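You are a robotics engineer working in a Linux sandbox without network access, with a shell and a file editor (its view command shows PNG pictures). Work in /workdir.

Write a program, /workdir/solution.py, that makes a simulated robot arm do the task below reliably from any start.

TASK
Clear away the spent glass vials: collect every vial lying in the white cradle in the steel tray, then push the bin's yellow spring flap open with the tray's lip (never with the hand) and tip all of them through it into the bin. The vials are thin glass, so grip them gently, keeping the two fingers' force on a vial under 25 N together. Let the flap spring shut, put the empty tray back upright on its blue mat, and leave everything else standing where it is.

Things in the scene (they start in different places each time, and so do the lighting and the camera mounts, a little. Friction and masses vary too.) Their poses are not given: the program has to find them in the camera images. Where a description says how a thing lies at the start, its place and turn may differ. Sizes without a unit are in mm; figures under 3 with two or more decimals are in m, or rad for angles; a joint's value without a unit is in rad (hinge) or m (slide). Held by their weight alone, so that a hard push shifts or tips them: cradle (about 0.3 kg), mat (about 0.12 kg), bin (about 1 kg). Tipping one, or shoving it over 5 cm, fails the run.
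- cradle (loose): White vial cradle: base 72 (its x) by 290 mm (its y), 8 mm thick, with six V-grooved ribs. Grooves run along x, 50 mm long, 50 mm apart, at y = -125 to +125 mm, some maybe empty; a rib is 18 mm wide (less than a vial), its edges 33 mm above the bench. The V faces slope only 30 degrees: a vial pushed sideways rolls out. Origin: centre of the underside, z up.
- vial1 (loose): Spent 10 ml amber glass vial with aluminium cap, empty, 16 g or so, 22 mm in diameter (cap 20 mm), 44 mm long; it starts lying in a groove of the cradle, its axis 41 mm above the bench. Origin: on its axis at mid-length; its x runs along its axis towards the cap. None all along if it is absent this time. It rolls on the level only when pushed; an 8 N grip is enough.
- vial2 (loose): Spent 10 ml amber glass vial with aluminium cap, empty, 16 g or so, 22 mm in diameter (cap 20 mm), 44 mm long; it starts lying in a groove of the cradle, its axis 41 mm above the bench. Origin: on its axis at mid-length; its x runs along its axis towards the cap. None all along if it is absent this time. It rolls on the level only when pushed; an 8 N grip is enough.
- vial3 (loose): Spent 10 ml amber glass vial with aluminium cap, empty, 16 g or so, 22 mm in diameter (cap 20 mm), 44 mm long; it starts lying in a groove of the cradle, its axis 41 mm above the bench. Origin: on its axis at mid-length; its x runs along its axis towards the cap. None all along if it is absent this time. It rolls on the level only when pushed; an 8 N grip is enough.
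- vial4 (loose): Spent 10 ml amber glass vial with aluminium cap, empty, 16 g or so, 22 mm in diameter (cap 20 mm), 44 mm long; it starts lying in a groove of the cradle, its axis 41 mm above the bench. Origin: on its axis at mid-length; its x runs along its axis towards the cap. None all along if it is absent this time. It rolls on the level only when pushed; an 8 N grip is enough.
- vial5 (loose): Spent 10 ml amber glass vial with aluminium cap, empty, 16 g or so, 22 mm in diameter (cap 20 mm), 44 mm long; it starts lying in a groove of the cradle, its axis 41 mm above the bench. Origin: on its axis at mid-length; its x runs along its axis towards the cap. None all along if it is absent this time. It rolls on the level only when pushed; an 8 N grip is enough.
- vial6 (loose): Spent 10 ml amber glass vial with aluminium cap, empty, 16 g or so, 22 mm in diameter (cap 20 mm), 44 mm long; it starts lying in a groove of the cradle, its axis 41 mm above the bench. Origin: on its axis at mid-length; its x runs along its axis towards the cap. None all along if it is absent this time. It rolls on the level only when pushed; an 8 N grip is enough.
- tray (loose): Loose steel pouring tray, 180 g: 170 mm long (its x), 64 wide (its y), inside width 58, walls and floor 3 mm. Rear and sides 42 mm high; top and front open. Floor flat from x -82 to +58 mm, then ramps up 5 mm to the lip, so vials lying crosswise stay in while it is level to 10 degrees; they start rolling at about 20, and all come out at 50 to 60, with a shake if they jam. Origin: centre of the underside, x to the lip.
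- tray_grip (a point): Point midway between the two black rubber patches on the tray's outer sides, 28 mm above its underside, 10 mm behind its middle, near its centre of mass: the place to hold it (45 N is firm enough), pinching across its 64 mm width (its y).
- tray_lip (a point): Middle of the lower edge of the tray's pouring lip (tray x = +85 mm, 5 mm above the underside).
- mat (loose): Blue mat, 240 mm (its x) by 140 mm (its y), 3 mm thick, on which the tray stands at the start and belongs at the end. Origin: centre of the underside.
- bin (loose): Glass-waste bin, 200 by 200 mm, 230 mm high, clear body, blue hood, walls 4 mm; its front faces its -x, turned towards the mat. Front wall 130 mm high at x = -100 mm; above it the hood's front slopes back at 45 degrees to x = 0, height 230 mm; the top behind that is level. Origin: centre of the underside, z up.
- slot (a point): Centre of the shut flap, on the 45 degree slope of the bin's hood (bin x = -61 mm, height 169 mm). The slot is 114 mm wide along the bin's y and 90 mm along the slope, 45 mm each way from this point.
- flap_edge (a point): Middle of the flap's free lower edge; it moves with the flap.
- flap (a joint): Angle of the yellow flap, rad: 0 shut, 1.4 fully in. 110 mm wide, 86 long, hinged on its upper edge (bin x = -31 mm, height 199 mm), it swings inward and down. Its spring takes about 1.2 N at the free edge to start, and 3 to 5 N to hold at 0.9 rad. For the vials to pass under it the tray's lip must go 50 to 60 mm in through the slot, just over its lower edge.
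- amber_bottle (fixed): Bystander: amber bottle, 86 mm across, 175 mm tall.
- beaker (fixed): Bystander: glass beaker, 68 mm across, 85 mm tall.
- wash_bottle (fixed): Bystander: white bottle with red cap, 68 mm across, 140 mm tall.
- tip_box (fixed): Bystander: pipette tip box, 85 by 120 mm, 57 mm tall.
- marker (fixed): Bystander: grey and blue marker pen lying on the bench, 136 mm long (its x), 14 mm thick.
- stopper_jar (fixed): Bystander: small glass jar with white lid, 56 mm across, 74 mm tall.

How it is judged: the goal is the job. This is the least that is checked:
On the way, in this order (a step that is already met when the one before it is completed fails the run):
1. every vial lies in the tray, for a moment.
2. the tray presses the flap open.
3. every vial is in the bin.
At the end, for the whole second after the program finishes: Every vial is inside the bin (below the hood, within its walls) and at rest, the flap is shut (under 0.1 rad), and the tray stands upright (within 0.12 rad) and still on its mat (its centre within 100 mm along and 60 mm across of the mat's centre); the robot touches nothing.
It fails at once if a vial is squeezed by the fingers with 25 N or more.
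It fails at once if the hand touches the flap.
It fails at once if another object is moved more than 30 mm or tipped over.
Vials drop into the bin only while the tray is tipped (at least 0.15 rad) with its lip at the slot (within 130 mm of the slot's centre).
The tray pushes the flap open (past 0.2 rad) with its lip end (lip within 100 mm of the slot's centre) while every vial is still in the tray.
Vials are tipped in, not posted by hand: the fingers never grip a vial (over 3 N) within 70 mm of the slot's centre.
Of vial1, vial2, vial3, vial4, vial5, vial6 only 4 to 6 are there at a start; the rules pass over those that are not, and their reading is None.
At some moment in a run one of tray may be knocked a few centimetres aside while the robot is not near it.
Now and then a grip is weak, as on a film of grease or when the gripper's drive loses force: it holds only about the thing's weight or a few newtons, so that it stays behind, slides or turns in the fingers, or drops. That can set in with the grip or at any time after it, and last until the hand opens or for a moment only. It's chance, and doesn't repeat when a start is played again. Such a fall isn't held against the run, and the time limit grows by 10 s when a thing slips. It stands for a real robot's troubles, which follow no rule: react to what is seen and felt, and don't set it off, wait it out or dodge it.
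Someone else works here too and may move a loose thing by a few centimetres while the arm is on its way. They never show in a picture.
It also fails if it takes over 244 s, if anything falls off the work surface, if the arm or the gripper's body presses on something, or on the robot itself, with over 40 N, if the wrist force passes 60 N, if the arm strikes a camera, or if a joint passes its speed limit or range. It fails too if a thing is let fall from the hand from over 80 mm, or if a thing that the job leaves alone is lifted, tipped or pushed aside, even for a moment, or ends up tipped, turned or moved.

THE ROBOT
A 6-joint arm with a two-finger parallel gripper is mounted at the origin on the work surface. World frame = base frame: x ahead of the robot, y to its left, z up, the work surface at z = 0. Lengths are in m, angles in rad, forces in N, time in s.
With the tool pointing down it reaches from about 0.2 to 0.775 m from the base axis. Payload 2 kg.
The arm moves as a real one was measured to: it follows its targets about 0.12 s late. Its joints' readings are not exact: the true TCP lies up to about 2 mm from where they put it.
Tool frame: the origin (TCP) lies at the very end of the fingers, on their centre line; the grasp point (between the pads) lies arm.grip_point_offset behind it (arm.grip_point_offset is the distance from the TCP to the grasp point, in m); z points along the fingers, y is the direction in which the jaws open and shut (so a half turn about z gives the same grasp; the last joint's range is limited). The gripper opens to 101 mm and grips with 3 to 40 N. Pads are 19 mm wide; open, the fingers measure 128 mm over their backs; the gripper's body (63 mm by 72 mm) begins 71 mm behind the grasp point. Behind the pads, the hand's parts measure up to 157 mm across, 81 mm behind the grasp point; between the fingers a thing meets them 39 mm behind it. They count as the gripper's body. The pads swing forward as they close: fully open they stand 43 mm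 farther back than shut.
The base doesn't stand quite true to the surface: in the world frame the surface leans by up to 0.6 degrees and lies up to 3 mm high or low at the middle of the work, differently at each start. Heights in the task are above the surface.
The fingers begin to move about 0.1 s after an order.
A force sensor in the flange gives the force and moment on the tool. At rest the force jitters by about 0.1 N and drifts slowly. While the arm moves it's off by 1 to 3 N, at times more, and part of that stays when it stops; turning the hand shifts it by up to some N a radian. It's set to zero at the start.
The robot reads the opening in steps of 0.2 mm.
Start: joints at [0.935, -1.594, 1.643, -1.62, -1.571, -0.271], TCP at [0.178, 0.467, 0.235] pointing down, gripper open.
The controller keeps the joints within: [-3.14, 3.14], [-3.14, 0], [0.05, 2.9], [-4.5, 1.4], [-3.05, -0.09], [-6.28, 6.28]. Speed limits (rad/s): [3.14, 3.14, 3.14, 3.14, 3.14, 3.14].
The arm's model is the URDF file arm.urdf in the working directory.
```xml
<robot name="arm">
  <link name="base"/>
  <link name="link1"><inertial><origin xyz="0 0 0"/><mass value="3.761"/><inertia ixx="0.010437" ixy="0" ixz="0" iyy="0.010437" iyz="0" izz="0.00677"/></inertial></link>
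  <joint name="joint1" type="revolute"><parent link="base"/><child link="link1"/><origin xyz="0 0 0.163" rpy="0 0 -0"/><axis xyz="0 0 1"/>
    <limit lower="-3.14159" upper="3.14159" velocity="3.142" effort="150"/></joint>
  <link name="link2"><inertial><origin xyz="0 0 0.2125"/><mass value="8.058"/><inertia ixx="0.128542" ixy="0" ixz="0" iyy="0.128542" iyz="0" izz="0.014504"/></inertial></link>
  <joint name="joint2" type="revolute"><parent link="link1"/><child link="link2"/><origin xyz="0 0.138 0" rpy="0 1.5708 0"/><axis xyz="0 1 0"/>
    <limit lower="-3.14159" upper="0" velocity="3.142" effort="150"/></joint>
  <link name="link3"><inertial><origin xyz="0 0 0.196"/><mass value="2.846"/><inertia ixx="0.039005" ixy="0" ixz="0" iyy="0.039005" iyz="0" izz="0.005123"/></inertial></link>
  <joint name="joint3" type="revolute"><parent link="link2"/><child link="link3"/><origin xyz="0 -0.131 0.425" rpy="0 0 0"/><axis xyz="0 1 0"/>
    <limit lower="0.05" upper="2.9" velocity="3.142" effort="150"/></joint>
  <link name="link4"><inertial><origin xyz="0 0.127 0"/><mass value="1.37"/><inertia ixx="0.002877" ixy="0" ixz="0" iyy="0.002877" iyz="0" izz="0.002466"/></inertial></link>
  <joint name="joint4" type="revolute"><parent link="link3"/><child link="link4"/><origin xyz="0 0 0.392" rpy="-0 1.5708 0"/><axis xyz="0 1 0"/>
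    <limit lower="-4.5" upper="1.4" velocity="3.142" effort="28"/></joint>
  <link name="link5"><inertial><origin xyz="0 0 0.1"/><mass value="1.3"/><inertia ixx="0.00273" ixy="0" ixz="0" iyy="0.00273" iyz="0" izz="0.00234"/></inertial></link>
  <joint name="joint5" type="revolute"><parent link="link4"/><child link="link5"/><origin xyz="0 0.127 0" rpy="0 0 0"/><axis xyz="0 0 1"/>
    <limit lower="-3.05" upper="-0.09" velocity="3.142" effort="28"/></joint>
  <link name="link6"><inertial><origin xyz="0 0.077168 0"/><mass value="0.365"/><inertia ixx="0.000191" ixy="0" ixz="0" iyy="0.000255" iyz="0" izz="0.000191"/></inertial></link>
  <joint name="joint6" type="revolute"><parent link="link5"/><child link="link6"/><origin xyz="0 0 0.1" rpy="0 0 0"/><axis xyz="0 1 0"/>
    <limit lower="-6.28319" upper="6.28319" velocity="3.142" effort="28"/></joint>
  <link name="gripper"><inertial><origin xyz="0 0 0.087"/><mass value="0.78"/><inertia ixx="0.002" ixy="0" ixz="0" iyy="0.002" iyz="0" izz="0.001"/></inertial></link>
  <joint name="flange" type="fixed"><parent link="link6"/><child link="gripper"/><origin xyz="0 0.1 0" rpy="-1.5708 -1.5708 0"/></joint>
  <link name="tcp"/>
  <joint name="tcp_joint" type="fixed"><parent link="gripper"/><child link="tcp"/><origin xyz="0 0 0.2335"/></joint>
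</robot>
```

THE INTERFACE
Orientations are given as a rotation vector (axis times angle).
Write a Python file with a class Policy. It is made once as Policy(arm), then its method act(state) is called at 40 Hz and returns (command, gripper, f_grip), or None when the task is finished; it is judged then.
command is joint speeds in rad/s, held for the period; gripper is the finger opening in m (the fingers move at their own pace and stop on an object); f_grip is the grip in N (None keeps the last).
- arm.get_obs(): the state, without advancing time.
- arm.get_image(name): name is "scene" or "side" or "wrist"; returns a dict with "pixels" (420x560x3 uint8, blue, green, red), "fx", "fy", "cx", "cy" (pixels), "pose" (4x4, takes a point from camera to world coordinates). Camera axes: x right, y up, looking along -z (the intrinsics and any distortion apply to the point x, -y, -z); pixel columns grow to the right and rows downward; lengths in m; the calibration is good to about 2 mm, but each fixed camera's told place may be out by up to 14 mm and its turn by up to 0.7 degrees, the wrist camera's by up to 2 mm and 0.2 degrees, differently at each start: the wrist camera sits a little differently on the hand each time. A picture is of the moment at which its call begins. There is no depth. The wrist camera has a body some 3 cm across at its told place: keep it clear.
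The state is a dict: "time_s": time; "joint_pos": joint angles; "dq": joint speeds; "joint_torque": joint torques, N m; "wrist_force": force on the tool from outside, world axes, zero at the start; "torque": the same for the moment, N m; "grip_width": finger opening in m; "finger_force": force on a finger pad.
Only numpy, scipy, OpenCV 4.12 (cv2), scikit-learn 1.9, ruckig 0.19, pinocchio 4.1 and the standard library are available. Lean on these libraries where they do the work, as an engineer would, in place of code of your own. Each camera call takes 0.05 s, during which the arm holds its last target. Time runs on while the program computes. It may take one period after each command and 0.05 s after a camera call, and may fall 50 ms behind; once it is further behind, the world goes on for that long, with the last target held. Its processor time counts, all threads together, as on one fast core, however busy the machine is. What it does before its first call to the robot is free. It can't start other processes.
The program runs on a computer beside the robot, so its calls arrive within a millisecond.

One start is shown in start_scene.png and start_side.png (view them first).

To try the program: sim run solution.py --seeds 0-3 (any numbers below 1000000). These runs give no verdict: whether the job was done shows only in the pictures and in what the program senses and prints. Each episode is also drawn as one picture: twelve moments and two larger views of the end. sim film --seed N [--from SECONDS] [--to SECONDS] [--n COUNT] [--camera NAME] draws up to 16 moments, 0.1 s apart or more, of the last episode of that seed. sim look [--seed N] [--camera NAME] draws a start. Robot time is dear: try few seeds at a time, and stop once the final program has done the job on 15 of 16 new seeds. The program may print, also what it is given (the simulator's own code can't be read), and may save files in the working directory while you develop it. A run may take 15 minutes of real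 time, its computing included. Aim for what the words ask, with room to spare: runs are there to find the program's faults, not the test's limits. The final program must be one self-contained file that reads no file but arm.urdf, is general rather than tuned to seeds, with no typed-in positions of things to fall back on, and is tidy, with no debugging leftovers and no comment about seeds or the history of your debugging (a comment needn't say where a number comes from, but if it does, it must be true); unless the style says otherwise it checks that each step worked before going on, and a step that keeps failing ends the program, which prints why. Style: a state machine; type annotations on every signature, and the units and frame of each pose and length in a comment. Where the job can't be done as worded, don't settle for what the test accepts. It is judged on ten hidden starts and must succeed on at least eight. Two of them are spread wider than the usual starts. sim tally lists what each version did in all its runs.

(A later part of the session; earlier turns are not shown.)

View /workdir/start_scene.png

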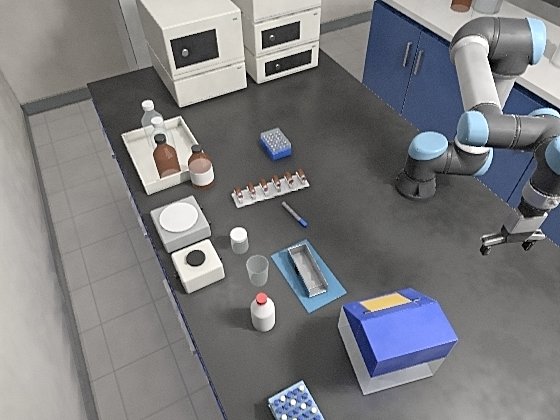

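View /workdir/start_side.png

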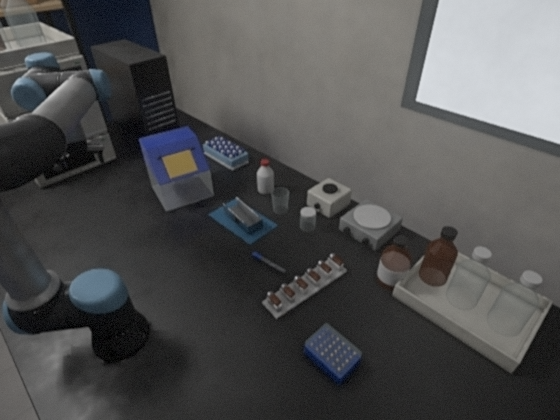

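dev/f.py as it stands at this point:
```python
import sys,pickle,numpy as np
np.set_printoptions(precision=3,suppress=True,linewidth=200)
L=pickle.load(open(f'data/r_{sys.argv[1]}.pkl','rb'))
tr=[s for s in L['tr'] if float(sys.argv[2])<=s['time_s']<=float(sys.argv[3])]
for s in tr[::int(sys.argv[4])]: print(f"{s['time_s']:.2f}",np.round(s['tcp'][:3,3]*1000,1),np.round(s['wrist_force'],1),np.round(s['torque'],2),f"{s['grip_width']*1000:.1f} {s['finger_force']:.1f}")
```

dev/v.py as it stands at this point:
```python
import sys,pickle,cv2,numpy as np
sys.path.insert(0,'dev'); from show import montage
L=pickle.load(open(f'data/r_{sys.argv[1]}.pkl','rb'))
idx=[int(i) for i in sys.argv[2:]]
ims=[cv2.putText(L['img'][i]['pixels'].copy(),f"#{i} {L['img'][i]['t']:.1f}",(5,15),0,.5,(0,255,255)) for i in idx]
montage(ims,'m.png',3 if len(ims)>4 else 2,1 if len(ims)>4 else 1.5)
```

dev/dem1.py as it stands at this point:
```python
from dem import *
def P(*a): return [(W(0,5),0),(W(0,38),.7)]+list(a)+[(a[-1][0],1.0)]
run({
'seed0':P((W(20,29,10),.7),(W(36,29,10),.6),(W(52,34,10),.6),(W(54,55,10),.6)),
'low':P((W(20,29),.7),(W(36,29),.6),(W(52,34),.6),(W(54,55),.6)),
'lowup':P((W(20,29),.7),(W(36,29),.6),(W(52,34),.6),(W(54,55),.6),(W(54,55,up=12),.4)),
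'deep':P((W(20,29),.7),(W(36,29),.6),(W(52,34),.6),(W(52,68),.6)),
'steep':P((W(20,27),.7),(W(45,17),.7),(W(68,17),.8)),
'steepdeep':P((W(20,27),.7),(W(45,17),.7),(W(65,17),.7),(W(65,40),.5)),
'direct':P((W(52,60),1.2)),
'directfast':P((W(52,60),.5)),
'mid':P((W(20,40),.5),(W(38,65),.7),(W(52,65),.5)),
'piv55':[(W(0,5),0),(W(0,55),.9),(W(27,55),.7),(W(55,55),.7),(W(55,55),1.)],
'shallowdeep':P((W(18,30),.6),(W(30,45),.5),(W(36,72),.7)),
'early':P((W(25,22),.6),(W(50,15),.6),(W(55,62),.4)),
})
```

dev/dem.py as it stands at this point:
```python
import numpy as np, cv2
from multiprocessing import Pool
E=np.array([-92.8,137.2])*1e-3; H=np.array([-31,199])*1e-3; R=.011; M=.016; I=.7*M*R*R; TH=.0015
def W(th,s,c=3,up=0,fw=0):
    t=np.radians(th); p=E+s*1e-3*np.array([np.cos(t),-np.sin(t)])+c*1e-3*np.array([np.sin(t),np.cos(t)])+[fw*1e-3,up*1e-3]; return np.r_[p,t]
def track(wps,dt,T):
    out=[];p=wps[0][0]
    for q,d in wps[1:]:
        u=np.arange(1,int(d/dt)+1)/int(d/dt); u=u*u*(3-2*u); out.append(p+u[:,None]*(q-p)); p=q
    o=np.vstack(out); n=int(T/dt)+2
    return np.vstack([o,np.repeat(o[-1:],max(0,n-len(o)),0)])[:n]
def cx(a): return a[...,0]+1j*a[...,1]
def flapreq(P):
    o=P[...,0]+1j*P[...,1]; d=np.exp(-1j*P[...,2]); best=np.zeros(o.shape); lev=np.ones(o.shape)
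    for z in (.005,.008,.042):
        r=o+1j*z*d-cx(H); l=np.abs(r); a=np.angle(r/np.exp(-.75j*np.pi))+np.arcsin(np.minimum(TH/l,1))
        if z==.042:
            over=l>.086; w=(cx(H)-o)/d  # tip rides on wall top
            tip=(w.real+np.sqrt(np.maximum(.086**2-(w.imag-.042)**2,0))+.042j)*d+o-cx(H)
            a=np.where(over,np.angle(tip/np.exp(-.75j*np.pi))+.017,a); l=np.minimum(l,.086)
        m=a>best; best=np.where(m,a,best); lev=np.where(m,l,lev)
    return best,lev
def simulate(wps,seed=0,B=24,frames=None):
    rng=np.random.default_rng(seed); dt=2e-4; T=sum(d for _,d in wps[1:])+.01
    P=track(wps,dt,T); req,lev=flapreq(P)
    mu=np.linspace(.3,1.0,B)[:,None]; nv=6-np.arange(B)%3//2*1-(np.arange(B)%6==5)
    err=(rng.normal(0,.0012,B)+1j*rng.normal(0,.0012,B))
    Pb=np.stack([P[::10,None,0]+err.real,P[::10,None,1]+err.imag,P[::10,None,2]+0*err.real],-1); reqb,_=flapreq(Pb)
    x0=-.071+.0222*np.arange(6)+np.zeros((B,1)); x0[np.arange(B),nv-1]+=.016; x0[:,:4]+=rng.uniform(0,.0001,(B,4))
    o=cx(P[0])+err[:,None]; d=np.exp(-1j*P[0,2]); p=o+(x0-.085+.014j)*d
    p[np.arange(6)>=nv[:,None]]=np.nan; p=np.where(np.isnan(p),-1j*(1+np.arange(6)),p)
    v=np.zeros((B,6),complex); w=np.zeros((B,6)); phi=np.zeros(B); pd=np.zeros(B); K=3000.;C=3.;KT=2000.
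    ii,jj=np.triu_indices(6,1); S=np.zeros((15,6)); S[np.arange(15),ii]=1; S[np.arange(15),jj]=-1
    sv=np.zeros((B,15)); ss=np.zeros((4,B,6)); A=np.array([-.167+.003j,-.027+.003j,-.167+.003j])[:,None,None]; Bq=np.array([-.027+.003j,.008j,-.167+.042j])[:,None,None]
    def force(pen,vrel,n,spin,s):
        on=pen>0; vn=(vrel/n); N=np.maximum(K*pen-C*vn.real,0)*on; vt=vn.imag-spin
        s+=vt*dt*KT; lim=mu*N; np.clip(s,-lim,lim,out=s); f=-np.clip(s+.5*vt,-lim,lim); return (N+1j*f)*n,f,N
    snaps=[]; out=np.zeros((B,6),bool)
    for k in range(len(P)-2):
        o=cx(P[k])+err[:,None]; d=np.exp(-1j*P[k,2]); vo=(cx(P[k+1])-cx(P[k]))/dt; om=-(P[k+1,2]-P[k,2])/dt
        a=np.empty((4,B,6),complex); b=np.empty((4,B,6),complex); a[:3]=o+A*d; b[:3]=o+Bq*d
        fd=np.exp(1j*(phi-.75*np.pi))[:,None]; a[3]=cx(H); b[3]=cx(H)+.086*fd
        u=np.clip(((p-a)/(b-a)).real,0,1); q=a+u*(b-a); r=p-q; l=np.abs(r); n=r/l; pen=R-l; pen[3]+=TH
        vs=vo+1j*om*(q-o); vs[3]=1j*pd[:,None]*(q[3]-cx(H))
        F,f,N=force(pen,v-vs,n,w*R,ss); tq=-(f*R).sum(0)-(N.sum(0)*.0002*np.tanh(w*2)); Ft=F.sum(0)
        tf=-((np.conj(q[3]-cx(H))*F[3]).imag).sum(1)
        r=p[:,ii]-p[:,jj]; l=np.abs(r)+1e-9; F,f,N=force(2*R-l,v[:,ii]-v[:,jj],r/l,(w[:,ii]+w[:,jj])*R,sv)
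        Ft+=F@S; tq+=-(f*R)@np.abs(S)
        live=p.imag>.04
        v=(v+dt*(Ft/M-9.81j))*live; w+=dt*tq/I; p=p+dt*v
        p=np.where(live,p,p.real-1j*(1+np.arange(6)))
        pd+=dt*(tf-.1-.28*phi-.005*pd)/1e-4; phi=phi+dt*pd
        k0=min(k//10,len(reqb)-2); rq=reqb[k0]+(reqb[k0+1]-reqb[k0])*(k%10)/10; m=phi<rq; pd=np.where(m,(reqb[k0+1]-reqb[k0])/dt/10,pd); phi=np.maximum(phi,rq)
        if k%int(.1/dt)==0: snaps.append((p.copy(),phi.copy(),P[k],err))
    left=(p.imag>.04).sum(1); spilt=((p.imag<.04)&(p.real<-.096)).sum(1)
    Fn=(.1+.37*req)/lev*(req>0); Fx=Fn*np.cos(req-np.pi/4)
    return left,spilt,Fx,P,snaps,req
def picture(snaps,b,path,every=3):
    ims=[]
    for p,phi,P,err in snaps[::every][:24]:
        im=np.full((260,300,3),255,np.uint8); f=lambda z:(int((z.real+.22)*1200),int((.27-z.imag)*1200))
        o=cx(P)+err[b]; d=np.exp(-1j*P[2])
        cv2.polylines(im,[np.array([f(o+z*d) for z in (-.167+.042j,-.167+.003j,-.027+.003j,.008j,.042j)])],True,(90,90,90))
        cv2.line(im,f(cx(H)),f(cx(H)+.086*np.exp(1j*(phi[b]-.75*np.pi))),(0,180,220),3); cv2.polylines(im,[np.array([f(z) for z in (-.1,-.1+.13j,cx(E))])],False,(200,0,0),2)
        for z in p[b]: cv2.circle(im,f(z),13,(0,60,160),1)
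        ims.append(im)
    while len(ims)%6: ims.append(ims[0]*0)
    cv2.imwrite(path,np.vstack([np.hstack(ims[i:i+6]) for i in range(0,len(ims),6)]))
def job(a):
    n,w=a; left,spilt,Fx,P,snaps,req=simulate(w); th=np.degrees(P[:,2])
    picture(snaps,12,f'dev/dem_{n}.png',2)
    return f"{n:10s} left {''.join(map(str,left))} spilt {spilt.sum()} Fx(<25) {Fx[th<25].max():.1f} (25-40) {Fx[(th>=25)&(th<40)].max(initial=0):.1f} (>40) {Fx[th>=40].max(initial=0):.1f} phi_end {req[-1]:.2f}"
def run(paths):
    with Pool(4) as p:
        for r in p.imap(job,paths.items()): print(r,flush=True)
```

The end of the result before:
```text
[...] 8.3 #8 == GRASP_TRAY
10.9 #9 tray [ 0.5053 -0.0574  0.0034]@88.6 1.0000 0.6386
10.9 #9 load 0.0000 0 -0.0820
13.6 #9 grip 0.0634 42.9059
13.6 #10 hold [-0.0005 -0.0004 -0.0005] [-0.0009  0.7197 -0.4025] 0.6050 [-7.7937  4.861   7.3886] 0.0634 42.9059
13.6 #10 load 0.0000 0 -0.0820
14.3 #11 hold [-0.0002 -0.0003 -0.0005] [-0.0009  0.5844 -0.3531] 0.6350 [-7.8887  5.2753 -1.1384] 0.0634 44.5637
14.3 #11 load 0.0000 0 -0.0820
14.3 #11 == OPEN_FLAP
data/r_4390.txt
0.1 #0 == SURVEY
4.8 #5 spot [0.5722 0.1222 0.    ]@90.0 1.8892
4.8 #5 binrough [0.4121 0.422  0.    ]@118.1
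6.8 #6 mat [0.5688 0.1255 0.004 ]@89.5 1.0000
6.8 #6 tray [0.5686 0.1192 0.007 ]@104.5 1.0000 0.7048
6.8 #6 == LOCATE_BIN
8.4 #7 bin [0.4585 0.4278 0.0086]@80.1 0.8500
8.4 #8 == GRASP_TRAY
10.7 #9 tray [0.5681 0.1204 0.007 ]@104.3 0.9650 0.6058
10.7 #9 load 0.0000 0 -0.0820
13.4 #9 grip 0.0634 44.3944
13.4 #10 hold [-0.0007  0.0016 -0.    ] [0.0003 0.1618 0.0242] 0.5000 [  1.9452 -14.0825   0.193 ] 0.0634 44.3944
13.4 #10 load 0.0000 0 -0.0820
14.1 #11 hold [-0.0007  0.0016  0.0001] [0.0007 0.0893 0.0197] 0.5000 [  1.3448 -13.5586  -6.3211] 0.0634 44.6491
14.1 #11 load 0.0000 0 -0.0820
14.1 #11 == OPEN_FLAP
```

```bash
cd /workdir; python3 dev/f.py 0768 14 19 3; python3 dev/v.py 0768 7 9 10 11 12 13
```

View /workdir/m.png

```text
14.00 [523.2 -92.8   5. ] [-0.8  0.1 -0.7] [ 0.86 -0.09  0.01] 90.0 0.0
14.07 [523.2 -92.8   5. ] [-0.7  0.1 -1. ] [ 0.86 -0.09  0.01] 90.0 0.0
14.15 [523.2 -92.8   5. ] [-0.4  0.1 -0.9] [ 0.86 -0.08  0.01] 90.0 0.0
14.22 [523.2 -92.8   5. ] [-0.3 -0.  -0.8] [ 0.86 -0.08  0.  ] 85.2 0.0
14.30 [523.2 -92.8   5. ] [-0.4 -0.2 -0.9] [ 0.86 -0.09  0.01] 76.0 0.0
14.38 [523.2 -92.8   5. ] [-0.5  0.2 -1.2] [ 0.86 -0.1   0.01] 66.0 0.0
14.45 [523.2 -92.8   5. ] [-0.9  0.4  3.1] [ 0.3  -0.11 -0.02] 63.4 45.7
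14.53 [523.2 -92.8   5. ] [-0.4  0.2  2.1] [ 0.39 -0.13  0.  ] 63.4 45.8
14.65 [523.2 -92.8   5.2] [ 0.  -0.6 -0.5] [ 0.65 -0.31  0.09] 63.8 15.3
14.72 [523.2 -92.8   6.7] [-0.7 -0.1 -2.2] [ 0.97 -0.2   0.04] 63.8 12.9
14.80 [523.2 -92.8   9.9] [-0.4 -0.6 -2.7] [ 1.03 -0.17  0.03] 63.8 12.6
14.88 [523.2 -92.8  14. ] [-0.6 -0.4 -2.6] [ 1.   -0.15  0.02] 63.8 11.9
14.95 [523.2 -92.8  17.6] [-0.7  0.2 -2.4] [ 0.98 -0.08 -0.03] 63.8 10.5
15.03 [523.2 -92.8  19.5] [-1.2 -0.9 -2.9] [ 0.97 -0.1  -0.01] 63.8 12.3
15.10 [523.2 -92.8  20. ] [-0.7 -0.6 -1.7] [ 0.97 -0.1  -0.01] 63.8 12.5
15.18 [523.2 -92.8  20. ] [-0.1 -0.3 -2. ] [ 0.97 -0.13  0.01] 63.8 12.6
15.25 [523.2 -92.8  20. ] [-0.3 -0.1 -2.2] [ 0.98 -0.18  0.02] 63.6 12.6
15.38 [523.2 -92.8  20.1] [ 0.  -0.1 -2.3] [ 1.02 -0.2   0.04] 63.6 12.6
15.45 [523.2 -92.8  22.5] [-0.5 -0.3 -2.6] [ 1.02 -0.19  0.03] 63.6 12.6
15.53 [523.2 -92.8  29.3] [ 0.2 -0.2 -3.3] [ 1.05 -0.17  0.02] 63.6 12.6
15.60 [523.2 -92.8  40.5] [-0.5  0.4 -4.3] [ 1.06 -0.08 -0.03] 63.6 12.5
15.68 [523.2 -92.8  55. ] [ 1.3  0.6 -2.9] [ 1.05 -0.27  0.09] 62.0 10.8
15.75 [523.2 -92.8  70. ] [-0.4 -0.4 -1.8] [ 0.9  -0.09  0.  ] 49.4 0.0
15.82 [523.2 -92.8  85. ] [-0.7 -0.5 -3. ] [ 0.87 -0.09  0.01] 35.6 0.0
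15.90 [523.2 -92.8 100. ] [-1.1  0.2 -2. ] [ 0.87 -0.09  0.01] 21.0 0.0
15.97 [523.2 -92.8 114.9] [ 0.7 -1.6 -2.3] [ 0.86 -0.09  0.01] 5.8 0.0
16.05 [523.2 -92.8 128.7] [-1.4 -0.4 -2.6] [ 0.86 -0.09  0.01] 0.0 0.0
16.12 [523.2 -92.8 138.6] [-1.  -0.5 -1.7] [ 0.82 -0.08  0.01] -0.0 0.0
16.20 [523.2 -92.8 143.9] [-0.3  0.1 -0.6] [ 0.8  -0.08  0.  ] -0.0 0.0
16.27 [523.2 -92.8 145.3] [ 0.  -0.3 -0.4] [ 0.8  -0.07  0.01] -0.0 0.0
16.35 [523.2 -92.8 145.3] [-0.2 -0.2 -1.2] [ 0.83 -0.08  0.02] -0.0 0.0
16.43 [523.  -92.1 145.3] [-1.  -0.5 -1.5] [ 0.85 -0.08  0.01] -0.0 0.0
16.50 [522.4 -89.4 145.3] [-1.  -0.5 -1.3] [ 0.83 -0.06 -0.  ] -0.0 0.0
16.57 [521.3 -84.2 145.3] [-0.5 -0.6 -0.9] [ 0.82 -0.08 -0.  ] -0.0 0.0
16.65 [519.8 -77.  145.3] [-1.3 -1.1 -0.6] [ 0.8  -0.12 -0.01] -0.0 0.0
16.73 [518.1 -69.  145.3] [-0.3 -1.4 -0.5] [ 0.82 -0.2  -0.  ] -0.0 0.0
16.80 [516.5 -61.  145.3] [ 0.7  0.1 -2.5] [ 0.82 -0.28  0.  ] -0.0 0.0
16.88 [514.8 -53.  145.3] [ 0.5  1.1 -2.9] [ 0.79 -0.36 -0.  ] -0.0 0.0
16.95 [513.2 -45.  145.3] [-0.4  0.5 -0.3] [ 0.76 -0.44  0.  ] -0.0 0.0
17.02 [511.6 -36.9 145.3] [ 0.5 -1.2 -0.6] [ 0.71 -0.51 -0.  ] -0.0 0.0
17.10 [510.  -28.8 145.3] [ 0.6  0.3 -0.6] [ 0.66 -0.57  0.  ] -0.0 0.0
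17.18 [508.4 -20.7 145.3] [ 1.   0.2 -2.5] [ 0.61 -0.63 -0.  ] -0.0 0.0
17.25 [506.9 -12.6 145.3] [ 0.7 -2.5 -2.8] [ 0.55 -0.69 -0.  ] -0.0 0.0
17.32 [505.4  -4.5 145.3] [ 1.1 -2.5 -1.9] [ 0.48 -0.74 -0.  ] -0.0 0.0
17.40 [503.9   3.7 145.3] [ 0.6 -2.  -2.6] [ 0.41 -0.78 -0.01] -0.0 0.0
17.48 [502.4  11.8 145.3] [ 0.7 -1.9 -1.9] [ 0.34 -0.82 -0.  ] -0.0 0.0
17.55 [501.   20.  145.3] [-0.5 -2.1 -1. ] [ 0.26 -0.84 -0.  ] -0.0 0.0
17.62 [499.6  28.2 145.3] [-0.6 -2.1 -1.5] [ 0.18 -0.87 -0.01] -0.0 0.0
17.70 [498.2  36.4 145.3] [ 2.6 -1.2 -0.1] [ 0.1  -0.89 -0.  ] -0.0 0.0
17.77 [496.8  44.6 145.3] [ 1.7 -1.1 -1.2] [ 0.02 -0.89 -0.  ] -0.0 0.0
17.85 [495.5  52.7 145.3] [-1.4 -0.1 -0.8] [-0.06 -0.89 -0.  ] -0.0 0.0
17.93 [494.2  60.9 145.3] [ 0.7 -1.7 -1.6] [-0.15 -0.88  0.  ] -0.0 0.0
18.00 [493.   69.1 145.3] [ 1.1 -2.6 -0.7] [-0.23 -0.87 -0.01] -0.0 0.0
18.07 [491.8  77.2 145.3] [-0.5 -1.8 -1.2] [-0.3  -0.86 -0.  ] -0.0 0.0
18.15 [490.6  85.4 145.3] [ 0.9 -4.5 -1. ] [-0.38 -0.83 -0.01] -0.0 0.0
18.23 [489.4  93.5 145.3] [ 1.  -2.7 -0.8] [-0.46 -0.79 -0.01] -0.0 0.0
18.30 [488.2 101.6 145.3] [ 0.6 -1.  -0.5] [-0.53 -0.76 -0.01] -0.0 0.0
18.38 [487.1 109.7 145.3] [-1.4 -2.2 -0.6] [-0.6  -0.7  -0.01] -0.0 0.0
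18.45 [486.  117.8 145.3] [-0.5 -1.8 -0.7] [-0.66 -0.65 -0.01] -0.0 0.0
18.52 [484.9 125.9 145.3] [ 1.3 -2.1 -0.2] [-0.72 -0.59 -0.01] -0.0 0.0
18.60 [483.8 133.9 145.3] [ 0.2 -2.  -1.3] [-0.76 -0.53 -0.01] -0.0 0.0
18.68 [482.8 141.9 145.3] [-1.3 -2.6 -1.5] [-0.82 -0.46 -0.01] -0.0 0.0
18.75 [481.8 149.8 145.3] [-1.6 -2.6 -2.3] [-0.85 -0.38 -0.01] -0.0 0.0
18.82 [480.7 157.8 145.3] [-1.6 -3.7 -0.8] [-0.88 -0.31 -0.01] -0.0 0.0
18.90 [479.7 165.7 145.3] [-0.4 -2.9 -1.2] [-0.92 -0.23 -0.01] -0.0 0.0
18.98 [478.7 173.6 145.3] [-1.3 -2.8 -0.1] [-0.94 -0.15 -0.01] -0.0 0.0
```

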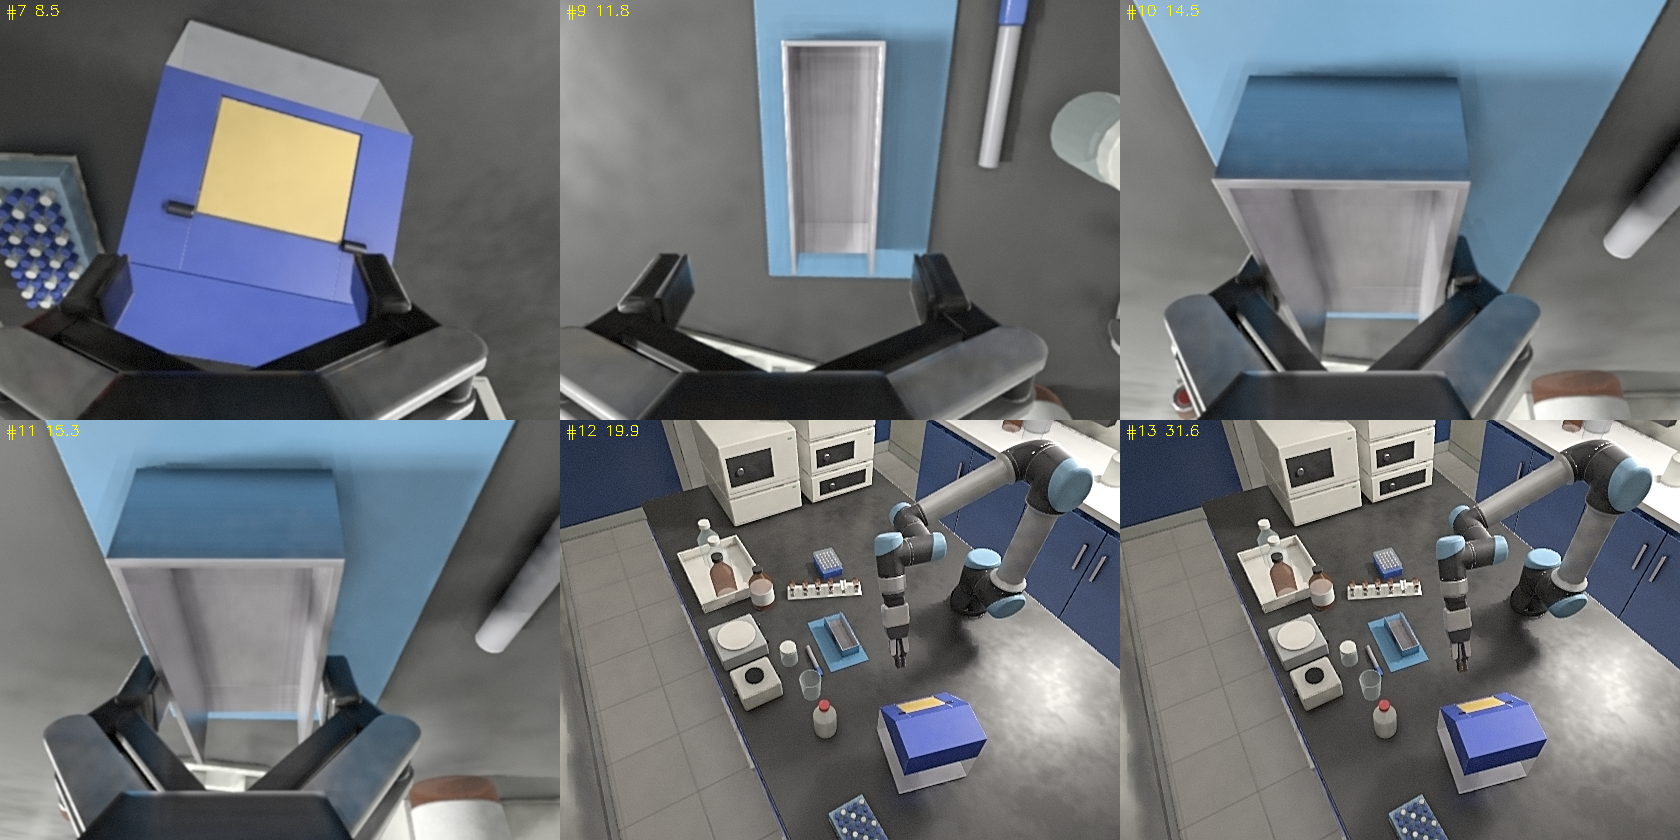

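```bash
cd /workdir; python3 - <<'E'
s=open('dev/dem.py').read()
s=s.replace("""    Pb=np.stack([P[::10,None,0]+err.real,P[::10,None,1]+err.imag,P[::10,None,2]+0*err.real],-1); reqb,_=flapreq(Pb)
""","""    xb=np.zeros(B); vb=np.zeros(B); kf=rng.uniform(.1,.2,B); fb=rng.uniform(.26,.36,B); ms=rng.uniform(.3,.7,B); Nmax=np.zeros(B); xmax=np.zeros(B); Tmax=np.zeros(B)
""")
s=s.replace("a[3]=cx(H); b[3]=cx(H)+.086*fd","Hh=cx(H)+xb[:,None]; a[3]=Hh; b[3]=Hh+.086*fd")
s=s.replace("vs[3]=1j*pd[:,None]*(q[3]-cx(H))","vs[3]=vb[:,None]+1j*pd[:,None]*(q[3]-Hh)")
s=s.replace("tf=-((np.conj(q[3]-cx(H))*F[3]).imag).sum(1)","""tf=-((np.conj(q[3]-Hh)*F[3]).imag).sum(1); Fb=-F[3].sum(1)
        pt=o+np.array([.005j,.042j])*d; loc=(pt-Hh)/fd; pen=loc.imag+TH; vr=(vo+1j*om*(pt-o)-vb[:,None]-1j*pd[:,None]*(pt-Hh))/fd
        Nf=np.maximum(5000*pen+5*vr.imag,0)*(pen>0)*(loc.real<.086); Ff=Nf*(1j+.25*np.tanh(vr.real*300))*fd
        tip=Hh+.086*fd; lt=(tip-o)/d; pn=.042+TH-lt.imag; Nt=5000*pn*(pn>0)*(pn<.004)*(lt.real<0)*(loc.real[:,1:]>=.086); Ff=np.hstack([Ff,Nt*1j*d]); pt=np.hstack([pt,tip])
        tf+=(np.conj(pt-Hh)*Ff).imag.sum(1); Fb+=Ff.sum(1)
        sl=(cx(E)+xb-o[:,0])/d; pn=sl.imag-np.interp(sl.real,[-.027,0],[0,.005]); vr=(vo+1j*om*sl*d-vb)/d
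        Ns=np.maximum(4000*pn-30*vr.imag,0)*(pn>0)*(sl.real<0); Fs=Ns*(-1j+ms*np.tanh(vr.real*300))*d; Fb+=Fs; Nmax=np.maximum(Nmax,Ns)
        G=o[:,0]+(-.095+.028j)*d; Tmax=np.maximum(Tmax,np.abs((np.conj(pt-G[:,None])*Ff).imag.sum(1)+(np.conj(cx(E)+xb-G)*Fs).imag))
        vb+=dt*Fb.real; lim=dt*fb*(9.81-Fb.imag); vb-=np.clip(vb,-lim,lim); xb=xb+dt*vb; xmax=np.maximum(xmax,np.abs(xb))""")
a=s.index("        pd+=dt*(tf"); b=s.index("        if k%int(.1")
s=s[:a]+"        pd+=dt*(tf-.1-kf*phi-.008*pd-20*np.minimum(phi,0))/1e-4; phi=phi+dt*pd\n"+s[b:]
s=s.replace("P[k],err))","P[k],err-0*xb,xb))").replace("for p,phi,P,err in snaps","for p,phi,P,err,xb in snaps").replace("o=cx(P)+err[b];","p=p-xb[b]; o=cx(P)+err[b]-xb[b];")
s=s.replace("return left,spilt,Fx,P,snaps,req","return left,spilt,(xmax,xb,Nmax,Tmax),P,snaps,req")
a=s.index('    return f"{n:10s}'); b=s.index("def run")
s=s[:a]+'''    xm,xb,N,T=Fx
    return f"{n:10s} left {''.join(map(str,left))} spilt {spilt.sum()} slide mean {xm.mean()*1e3:.0f} max {xm.max()*1e3:.0f} end {xb.mean()*1e3:.0f} sill {N.mean():.1f}/{N.max():.1f} torque {T.mean():.2f}/{T.max():.2f}"
'''+s[b:]
s=s.replace("def W(th,s,c=3","def W(th,s,c=0")
open('dev/dem.py','w').write(s)
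E
cat > dev/dem1.py <<'E'
from dem import *
def P(*a,s0=32,c0=3): return [(W(0,5,c0),0),(W(0,s0,c0),.7)]+list(a)+[(a[-1][0],1.0)]
run({
'seed1':P((W(20,29,12),.7),(W(38,37,10),.6),(W(52,60,8),.6),c0=13,s0=39),
'low':P((W(20,29),.7),(W(36,29),.6),(W(52,34),.6),(W(54,55),.6)),
'direct':P((W(52,60),1.2)),
'direct.8':P((W(52,60),.8)),
'direct.5':P((W(52,60),.5)),
'mid':P((W(20,40),.5),(W(38,65),.7),(W(52,65),.5)),
'mid2':P((W(15,32),.5),(W(38,65),.5),(W(52,60),.5)),
'mid3':P((W(10,32,1),.5),(W(45,65),.5),(W(52,60),.5)),
'mid4':P((W(10,32,1),.5),(W(40,65),.8),(W(52,60),.5)),
'mid5':P((W(10,32,1),.5),(W(35,65),.5),(W(52,60),.5)),
'mid6':P((W(20,30,0),.5),(W(42,65),.4),(W(52,60),.5)),
'mid7':P((W(12,34,0),.5),(W(30,62,-1),.8),(W(52,60),.5)),
})
E
export OMP_NUM_THREADS=1; time python3 dev/dem1.py
```

```text
seed1      left 665664665660665664665664 spilt 0 slide mean 11 max 19 end 11 sill 6.5/27.3 torque 0.31/1.02
low        left 665664665664665664665664 spilt 0 slide mean 0 max 1 end -0 sill 2.2/11.5 torque 0.21/0.62
direct     left 000660665060665664665064 spilt 0 slide mean 0 max 1 end -0 sill 19.8/29.2 torque 0.85/1.41
direct.8   left 000000000060060600660060 spilt 0 slide mean 0 max 0 end -0 sill 19.8/29.2 torque 0.86/1.43
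direct.5   left 000000000000000000000000 spilt 0 slide mean 0 max 0 end -0 sill 19.9/29.2 torque 0.90/1.46
mid        left 000000000000000660660660 spilt 0 slide mean 2 max 6 end 1 sill 10.1/18.7 torque 0.61/0.78
mid2       left 000060665660005064000604 spilt 0 slide mean 1 max 4 end 1 sill 12.6/21.1 torque 0.55/1.03
mid3       left 000000000000000000000000 spilt 0 slide mean 0 max 3 end 0 sill 17.5/26.4 torque 0.73/1.24
mid4       left 000000000000065660005664 spilt 0 slide mean 1 max 4 end 1 sill 14.8/23.2 torque 0.62/1.09
mid5       left 000000065660665664600664 spilt 0 slide mean 1 max 6 end 1 sill 12.5/22.4 torque 0.58/1.01
mid6       left 000000000660660000660060 spilt 0 slide mean 0 max 4 end 0 sill 12.7/21.9 torque 0.52/1.05
mid7       left 000000060600000664065660 spilt 0 slide mean 1 max 8 end 1 sill 11.2/23.0 torque 0.52/0.90

real	0m42.843s
user	2m38.027s
sys	0m0.330s
```

```bash
cd /workdir; cat > dev/dem2.py <<'E'
import dem
from dem import *
def track(wps,dt,T):
    out=[];p=np.array(wps[0][0],float)
    for q,d in wps[1:]:
        n=int(d/dt); t=np.arange(1,n+1)/n; vel=np.minimum(1,np.minimum(t,1-t+1e-9)*d/min(.25,d/2)); u=np.cumsum(vel); u/=u[-1]
        K=np.vstack([p,np.atleast_2d(q)]).astype(float); x=(K[:,0]-K[0,0])/(K[-1,0]-K[0,0]) if len(K)>2 else [0,1]
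        out.append(np.stack([np.interp(u,x,K[:,i]) for i in range(3)],1)); p=K[-1]
    o=np.vstack(out); n=int(T/dt)+2; o=np.vstack([o,np.repeat(o[-1:],max(0,n-len(o)),0)])[:n]
    from scipy.ndimage import gaussian_filter1d
    o=gaussian_filter1d(o,.025/dt,axis=0,mode='nearest')
    t=np.radians(o[:,0]); z=cx(E)+(o[:,1]+1j*o[:,2])*1e-3*np.exp(-1j*t); return np.stack([z.real,z.imag,t],1)
dem.track=track
def P(K,T,st=(-6,33,3)): return [((st[0],5,3),0),(st,1.2),(K,T),(K[-1],1.0)]
if __name__=='__main__':
  paths={}
  for T in (1.3,.95,.75):
    paths[f'lin{T}']=P([(20,45,1),(52,60,1)],T)
    paths[f'late{T}']=P([(15,35,1),(38,62,1),(52,62,1)],T)
    paths[f'early{T}']=P([(10,40,1),(25,60,1),(52,62,1)],T)
    paths[f'deep{T}']=P([(10,40,1),(32,72,1),(48,66,1)],T)
  run(paths)
E
export OMP_NUM_THREADS=1; time python3 dev/dem2.py
```

```text
lin1.3     left 000660665664665664665664 spilt 0 slide mean 6 max 11 end 5 sill 13.6/23.0 torque 0.38/0.73
late1.3    left 000060665060605660605600 spilt 0 slide mean 6 max 10 end 5 sill 14.6/24.3 torque 0.38/0.61
early1.3   left 000660660660600660660660 spilt 0 slide mean 11 max 16 end 6 sill 28.5/44.6 torque 0.82/1.41
deep1.3    left 000000000660060600060060 spilt 0 slide mean 11 max 17 end 5 sill 20.3/34.6 torque 0.62/1.11
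lin0.95    left 000000000000000000000060 spilt 0 slide mean 6 max 11 end 5 sill 14.4/21.9 torque 0.37/0.66
late0.95   left 000000000000000000060060 spilt 0 slide mean 6 max 11 end 5 sill 15.8/28.7 torque 0.40/0.71
early0.95  left 000000000000000000000000 spilt 0 slide mean 11 max 14 end 6 sill 29.1/39.6 torque 0.81/1.14
deep0.95   left 000000000000000000000000 spilt 0 slide mean 12 max 17 end 6 sill 22.5/37.1 torque 0.71/1.27
lin0.75    left 000000000000000000000060 spilt 0 slide mean 6 max 10 end 5 sill 14.4/21.4 torque 0.38/0.62
late0.75   left 000000000000000000000000 spilt 0 slide mean 6 max 10 end 5 sill 15.1/27.3 torque 0.39/0.67
early0.75  left 000000000000000000000000 spilt 0 slide mean 10 max 13 end 6 sill 26.1/34.7 torque 0.69/0.94
deep0.75   left 000000000000000000000000 spilt 0 slide mean 12 max 18 end 6 sill 22.9/39.6 torque 0.71/1.28

real	0m38.929s
user	2m21.434s
sys	0m0.516s
```

```bash
cd /workdir; cat > dev/dem3.py <<'E'
from dem2 import *
if __name__=='__main__':
  paths={}
  for T in (.95,.8):
    paths[f'a{T}']=P([(15,30,2),(40,60,2),(52,60,3)],T,(-6,31,3))
    paths[f'b{T}']=P([(22,30,2),(42,60,2),(52,60,3)],T,(-6,31,3))
    paths[f'c{T}']=P([(15,33,3),(45,60,3),(52,60,4)],T,(-6,33,3))
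    paths[f'd{T}']=P([(15,33,3),(52,60,3)],T,(-6,33,3))
    paths[f'e{T}']=P([(15,33,5),(45,60,5),(52,60,5)],T,(-6,33,5))
    paths[f'f{T}']=P([(15,33,3),(45,60,3),(52,60,4)],T*52/58,(0,33,3))
    paths[f'g{T}']=P([(15,33,3),(42,60,3),(45,60,4)],T*51/58,(-6,33,3))
    paths[f'h{T}']=P([(20,33,3),(55,56,3),(58,56,4)],T*64/58,(-6,33,3))
  run(paths)
E
export OMP_NUM_THREADS=1; time python3 dev/dem3.py
```

```text
a0.95      left 000000000000600000600000 spilt 0 slide mean 7 max 11 end 7 sill 10.6/21.3 torque 0.30/0.55
b0.95      left 000000000000060600660660 spilt 0 slide mean 5 max 10 end 5 sill 6.3/15.1 torque 0.23/0.41
c0.95      left 000000000000000000600600 spilt 0 slide mean 9 max 13 end 8 sill 11.6/19.4 torque 0.31/0.53
d0.95      left 000000000000000600060060 spilt 0 slide mean 8 max 12 end 7 sill 11.8/20.0 torque 0.32/0.56
e0.95      left 000000000000000000060060 spilt 0 slide mean 12 max 16 end 10 sill 17.8/26.0 torque 0.53/0.82
f0.95      left 000000000660060660660060 spilt 0 slide mean 9 max 13 end 8 sill 12.0/19.3 torque 0.35/0.57
g0.95      left 000000000000000600660000 spilt 0 slide mean 9 max 13 end 9 sill 11.4/18.8 torque 0.33/0.56
h0.95      left 000000060660660660600660 spilt 0 slide mean 6 max 10 end 6 sill 7.5/15.5 torque 0.29/0.85
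a0.8       left 000000000000000000000000 spilt 0 slide mean 7 max 11 end 7 sill 10.5/20.6 torque 0.30/0.57
b0.8       left 000000000000000000000000 spilt 0 slide mean 6 max 10 end 6 sill 6.8/14.6 torque 0.24/0.39
c0.8       left 000000000000000600660060 spilt 0 slide mean 9 max 12 end 8 sill 11.8/19.7 torque 0.35/0.56
d0.8       left 000000000000000600660060 spilt 0 slide mean 8 max 12 end 7 sill 12.3/20.1 torque 0.35/0.60
e0.8       left 000000000000060600060660 spilt 0 slide mean 12 max 16 end 10 sill 17.9/25.7 torque 0.55/0.88
f0.8       left 000000000000000000000000 spilt 0 slide mean 9 max 12 end 8 sill 11.7/19.7 torque 0.34/0.59
g0.8       left 000000000000000000600002 spilt 0 slide mean 9 max 13 end 9 sill 11.0/19.0 torque 0.34/0.68
h0.8       left 000000000000000000600060 spilt 0 slide mean 6 max 10 end 6 sill 7.5/16.7 torque 0.31/0.85

real	0m55.586s
user	3m33.140s
sys	0m0.401s
```

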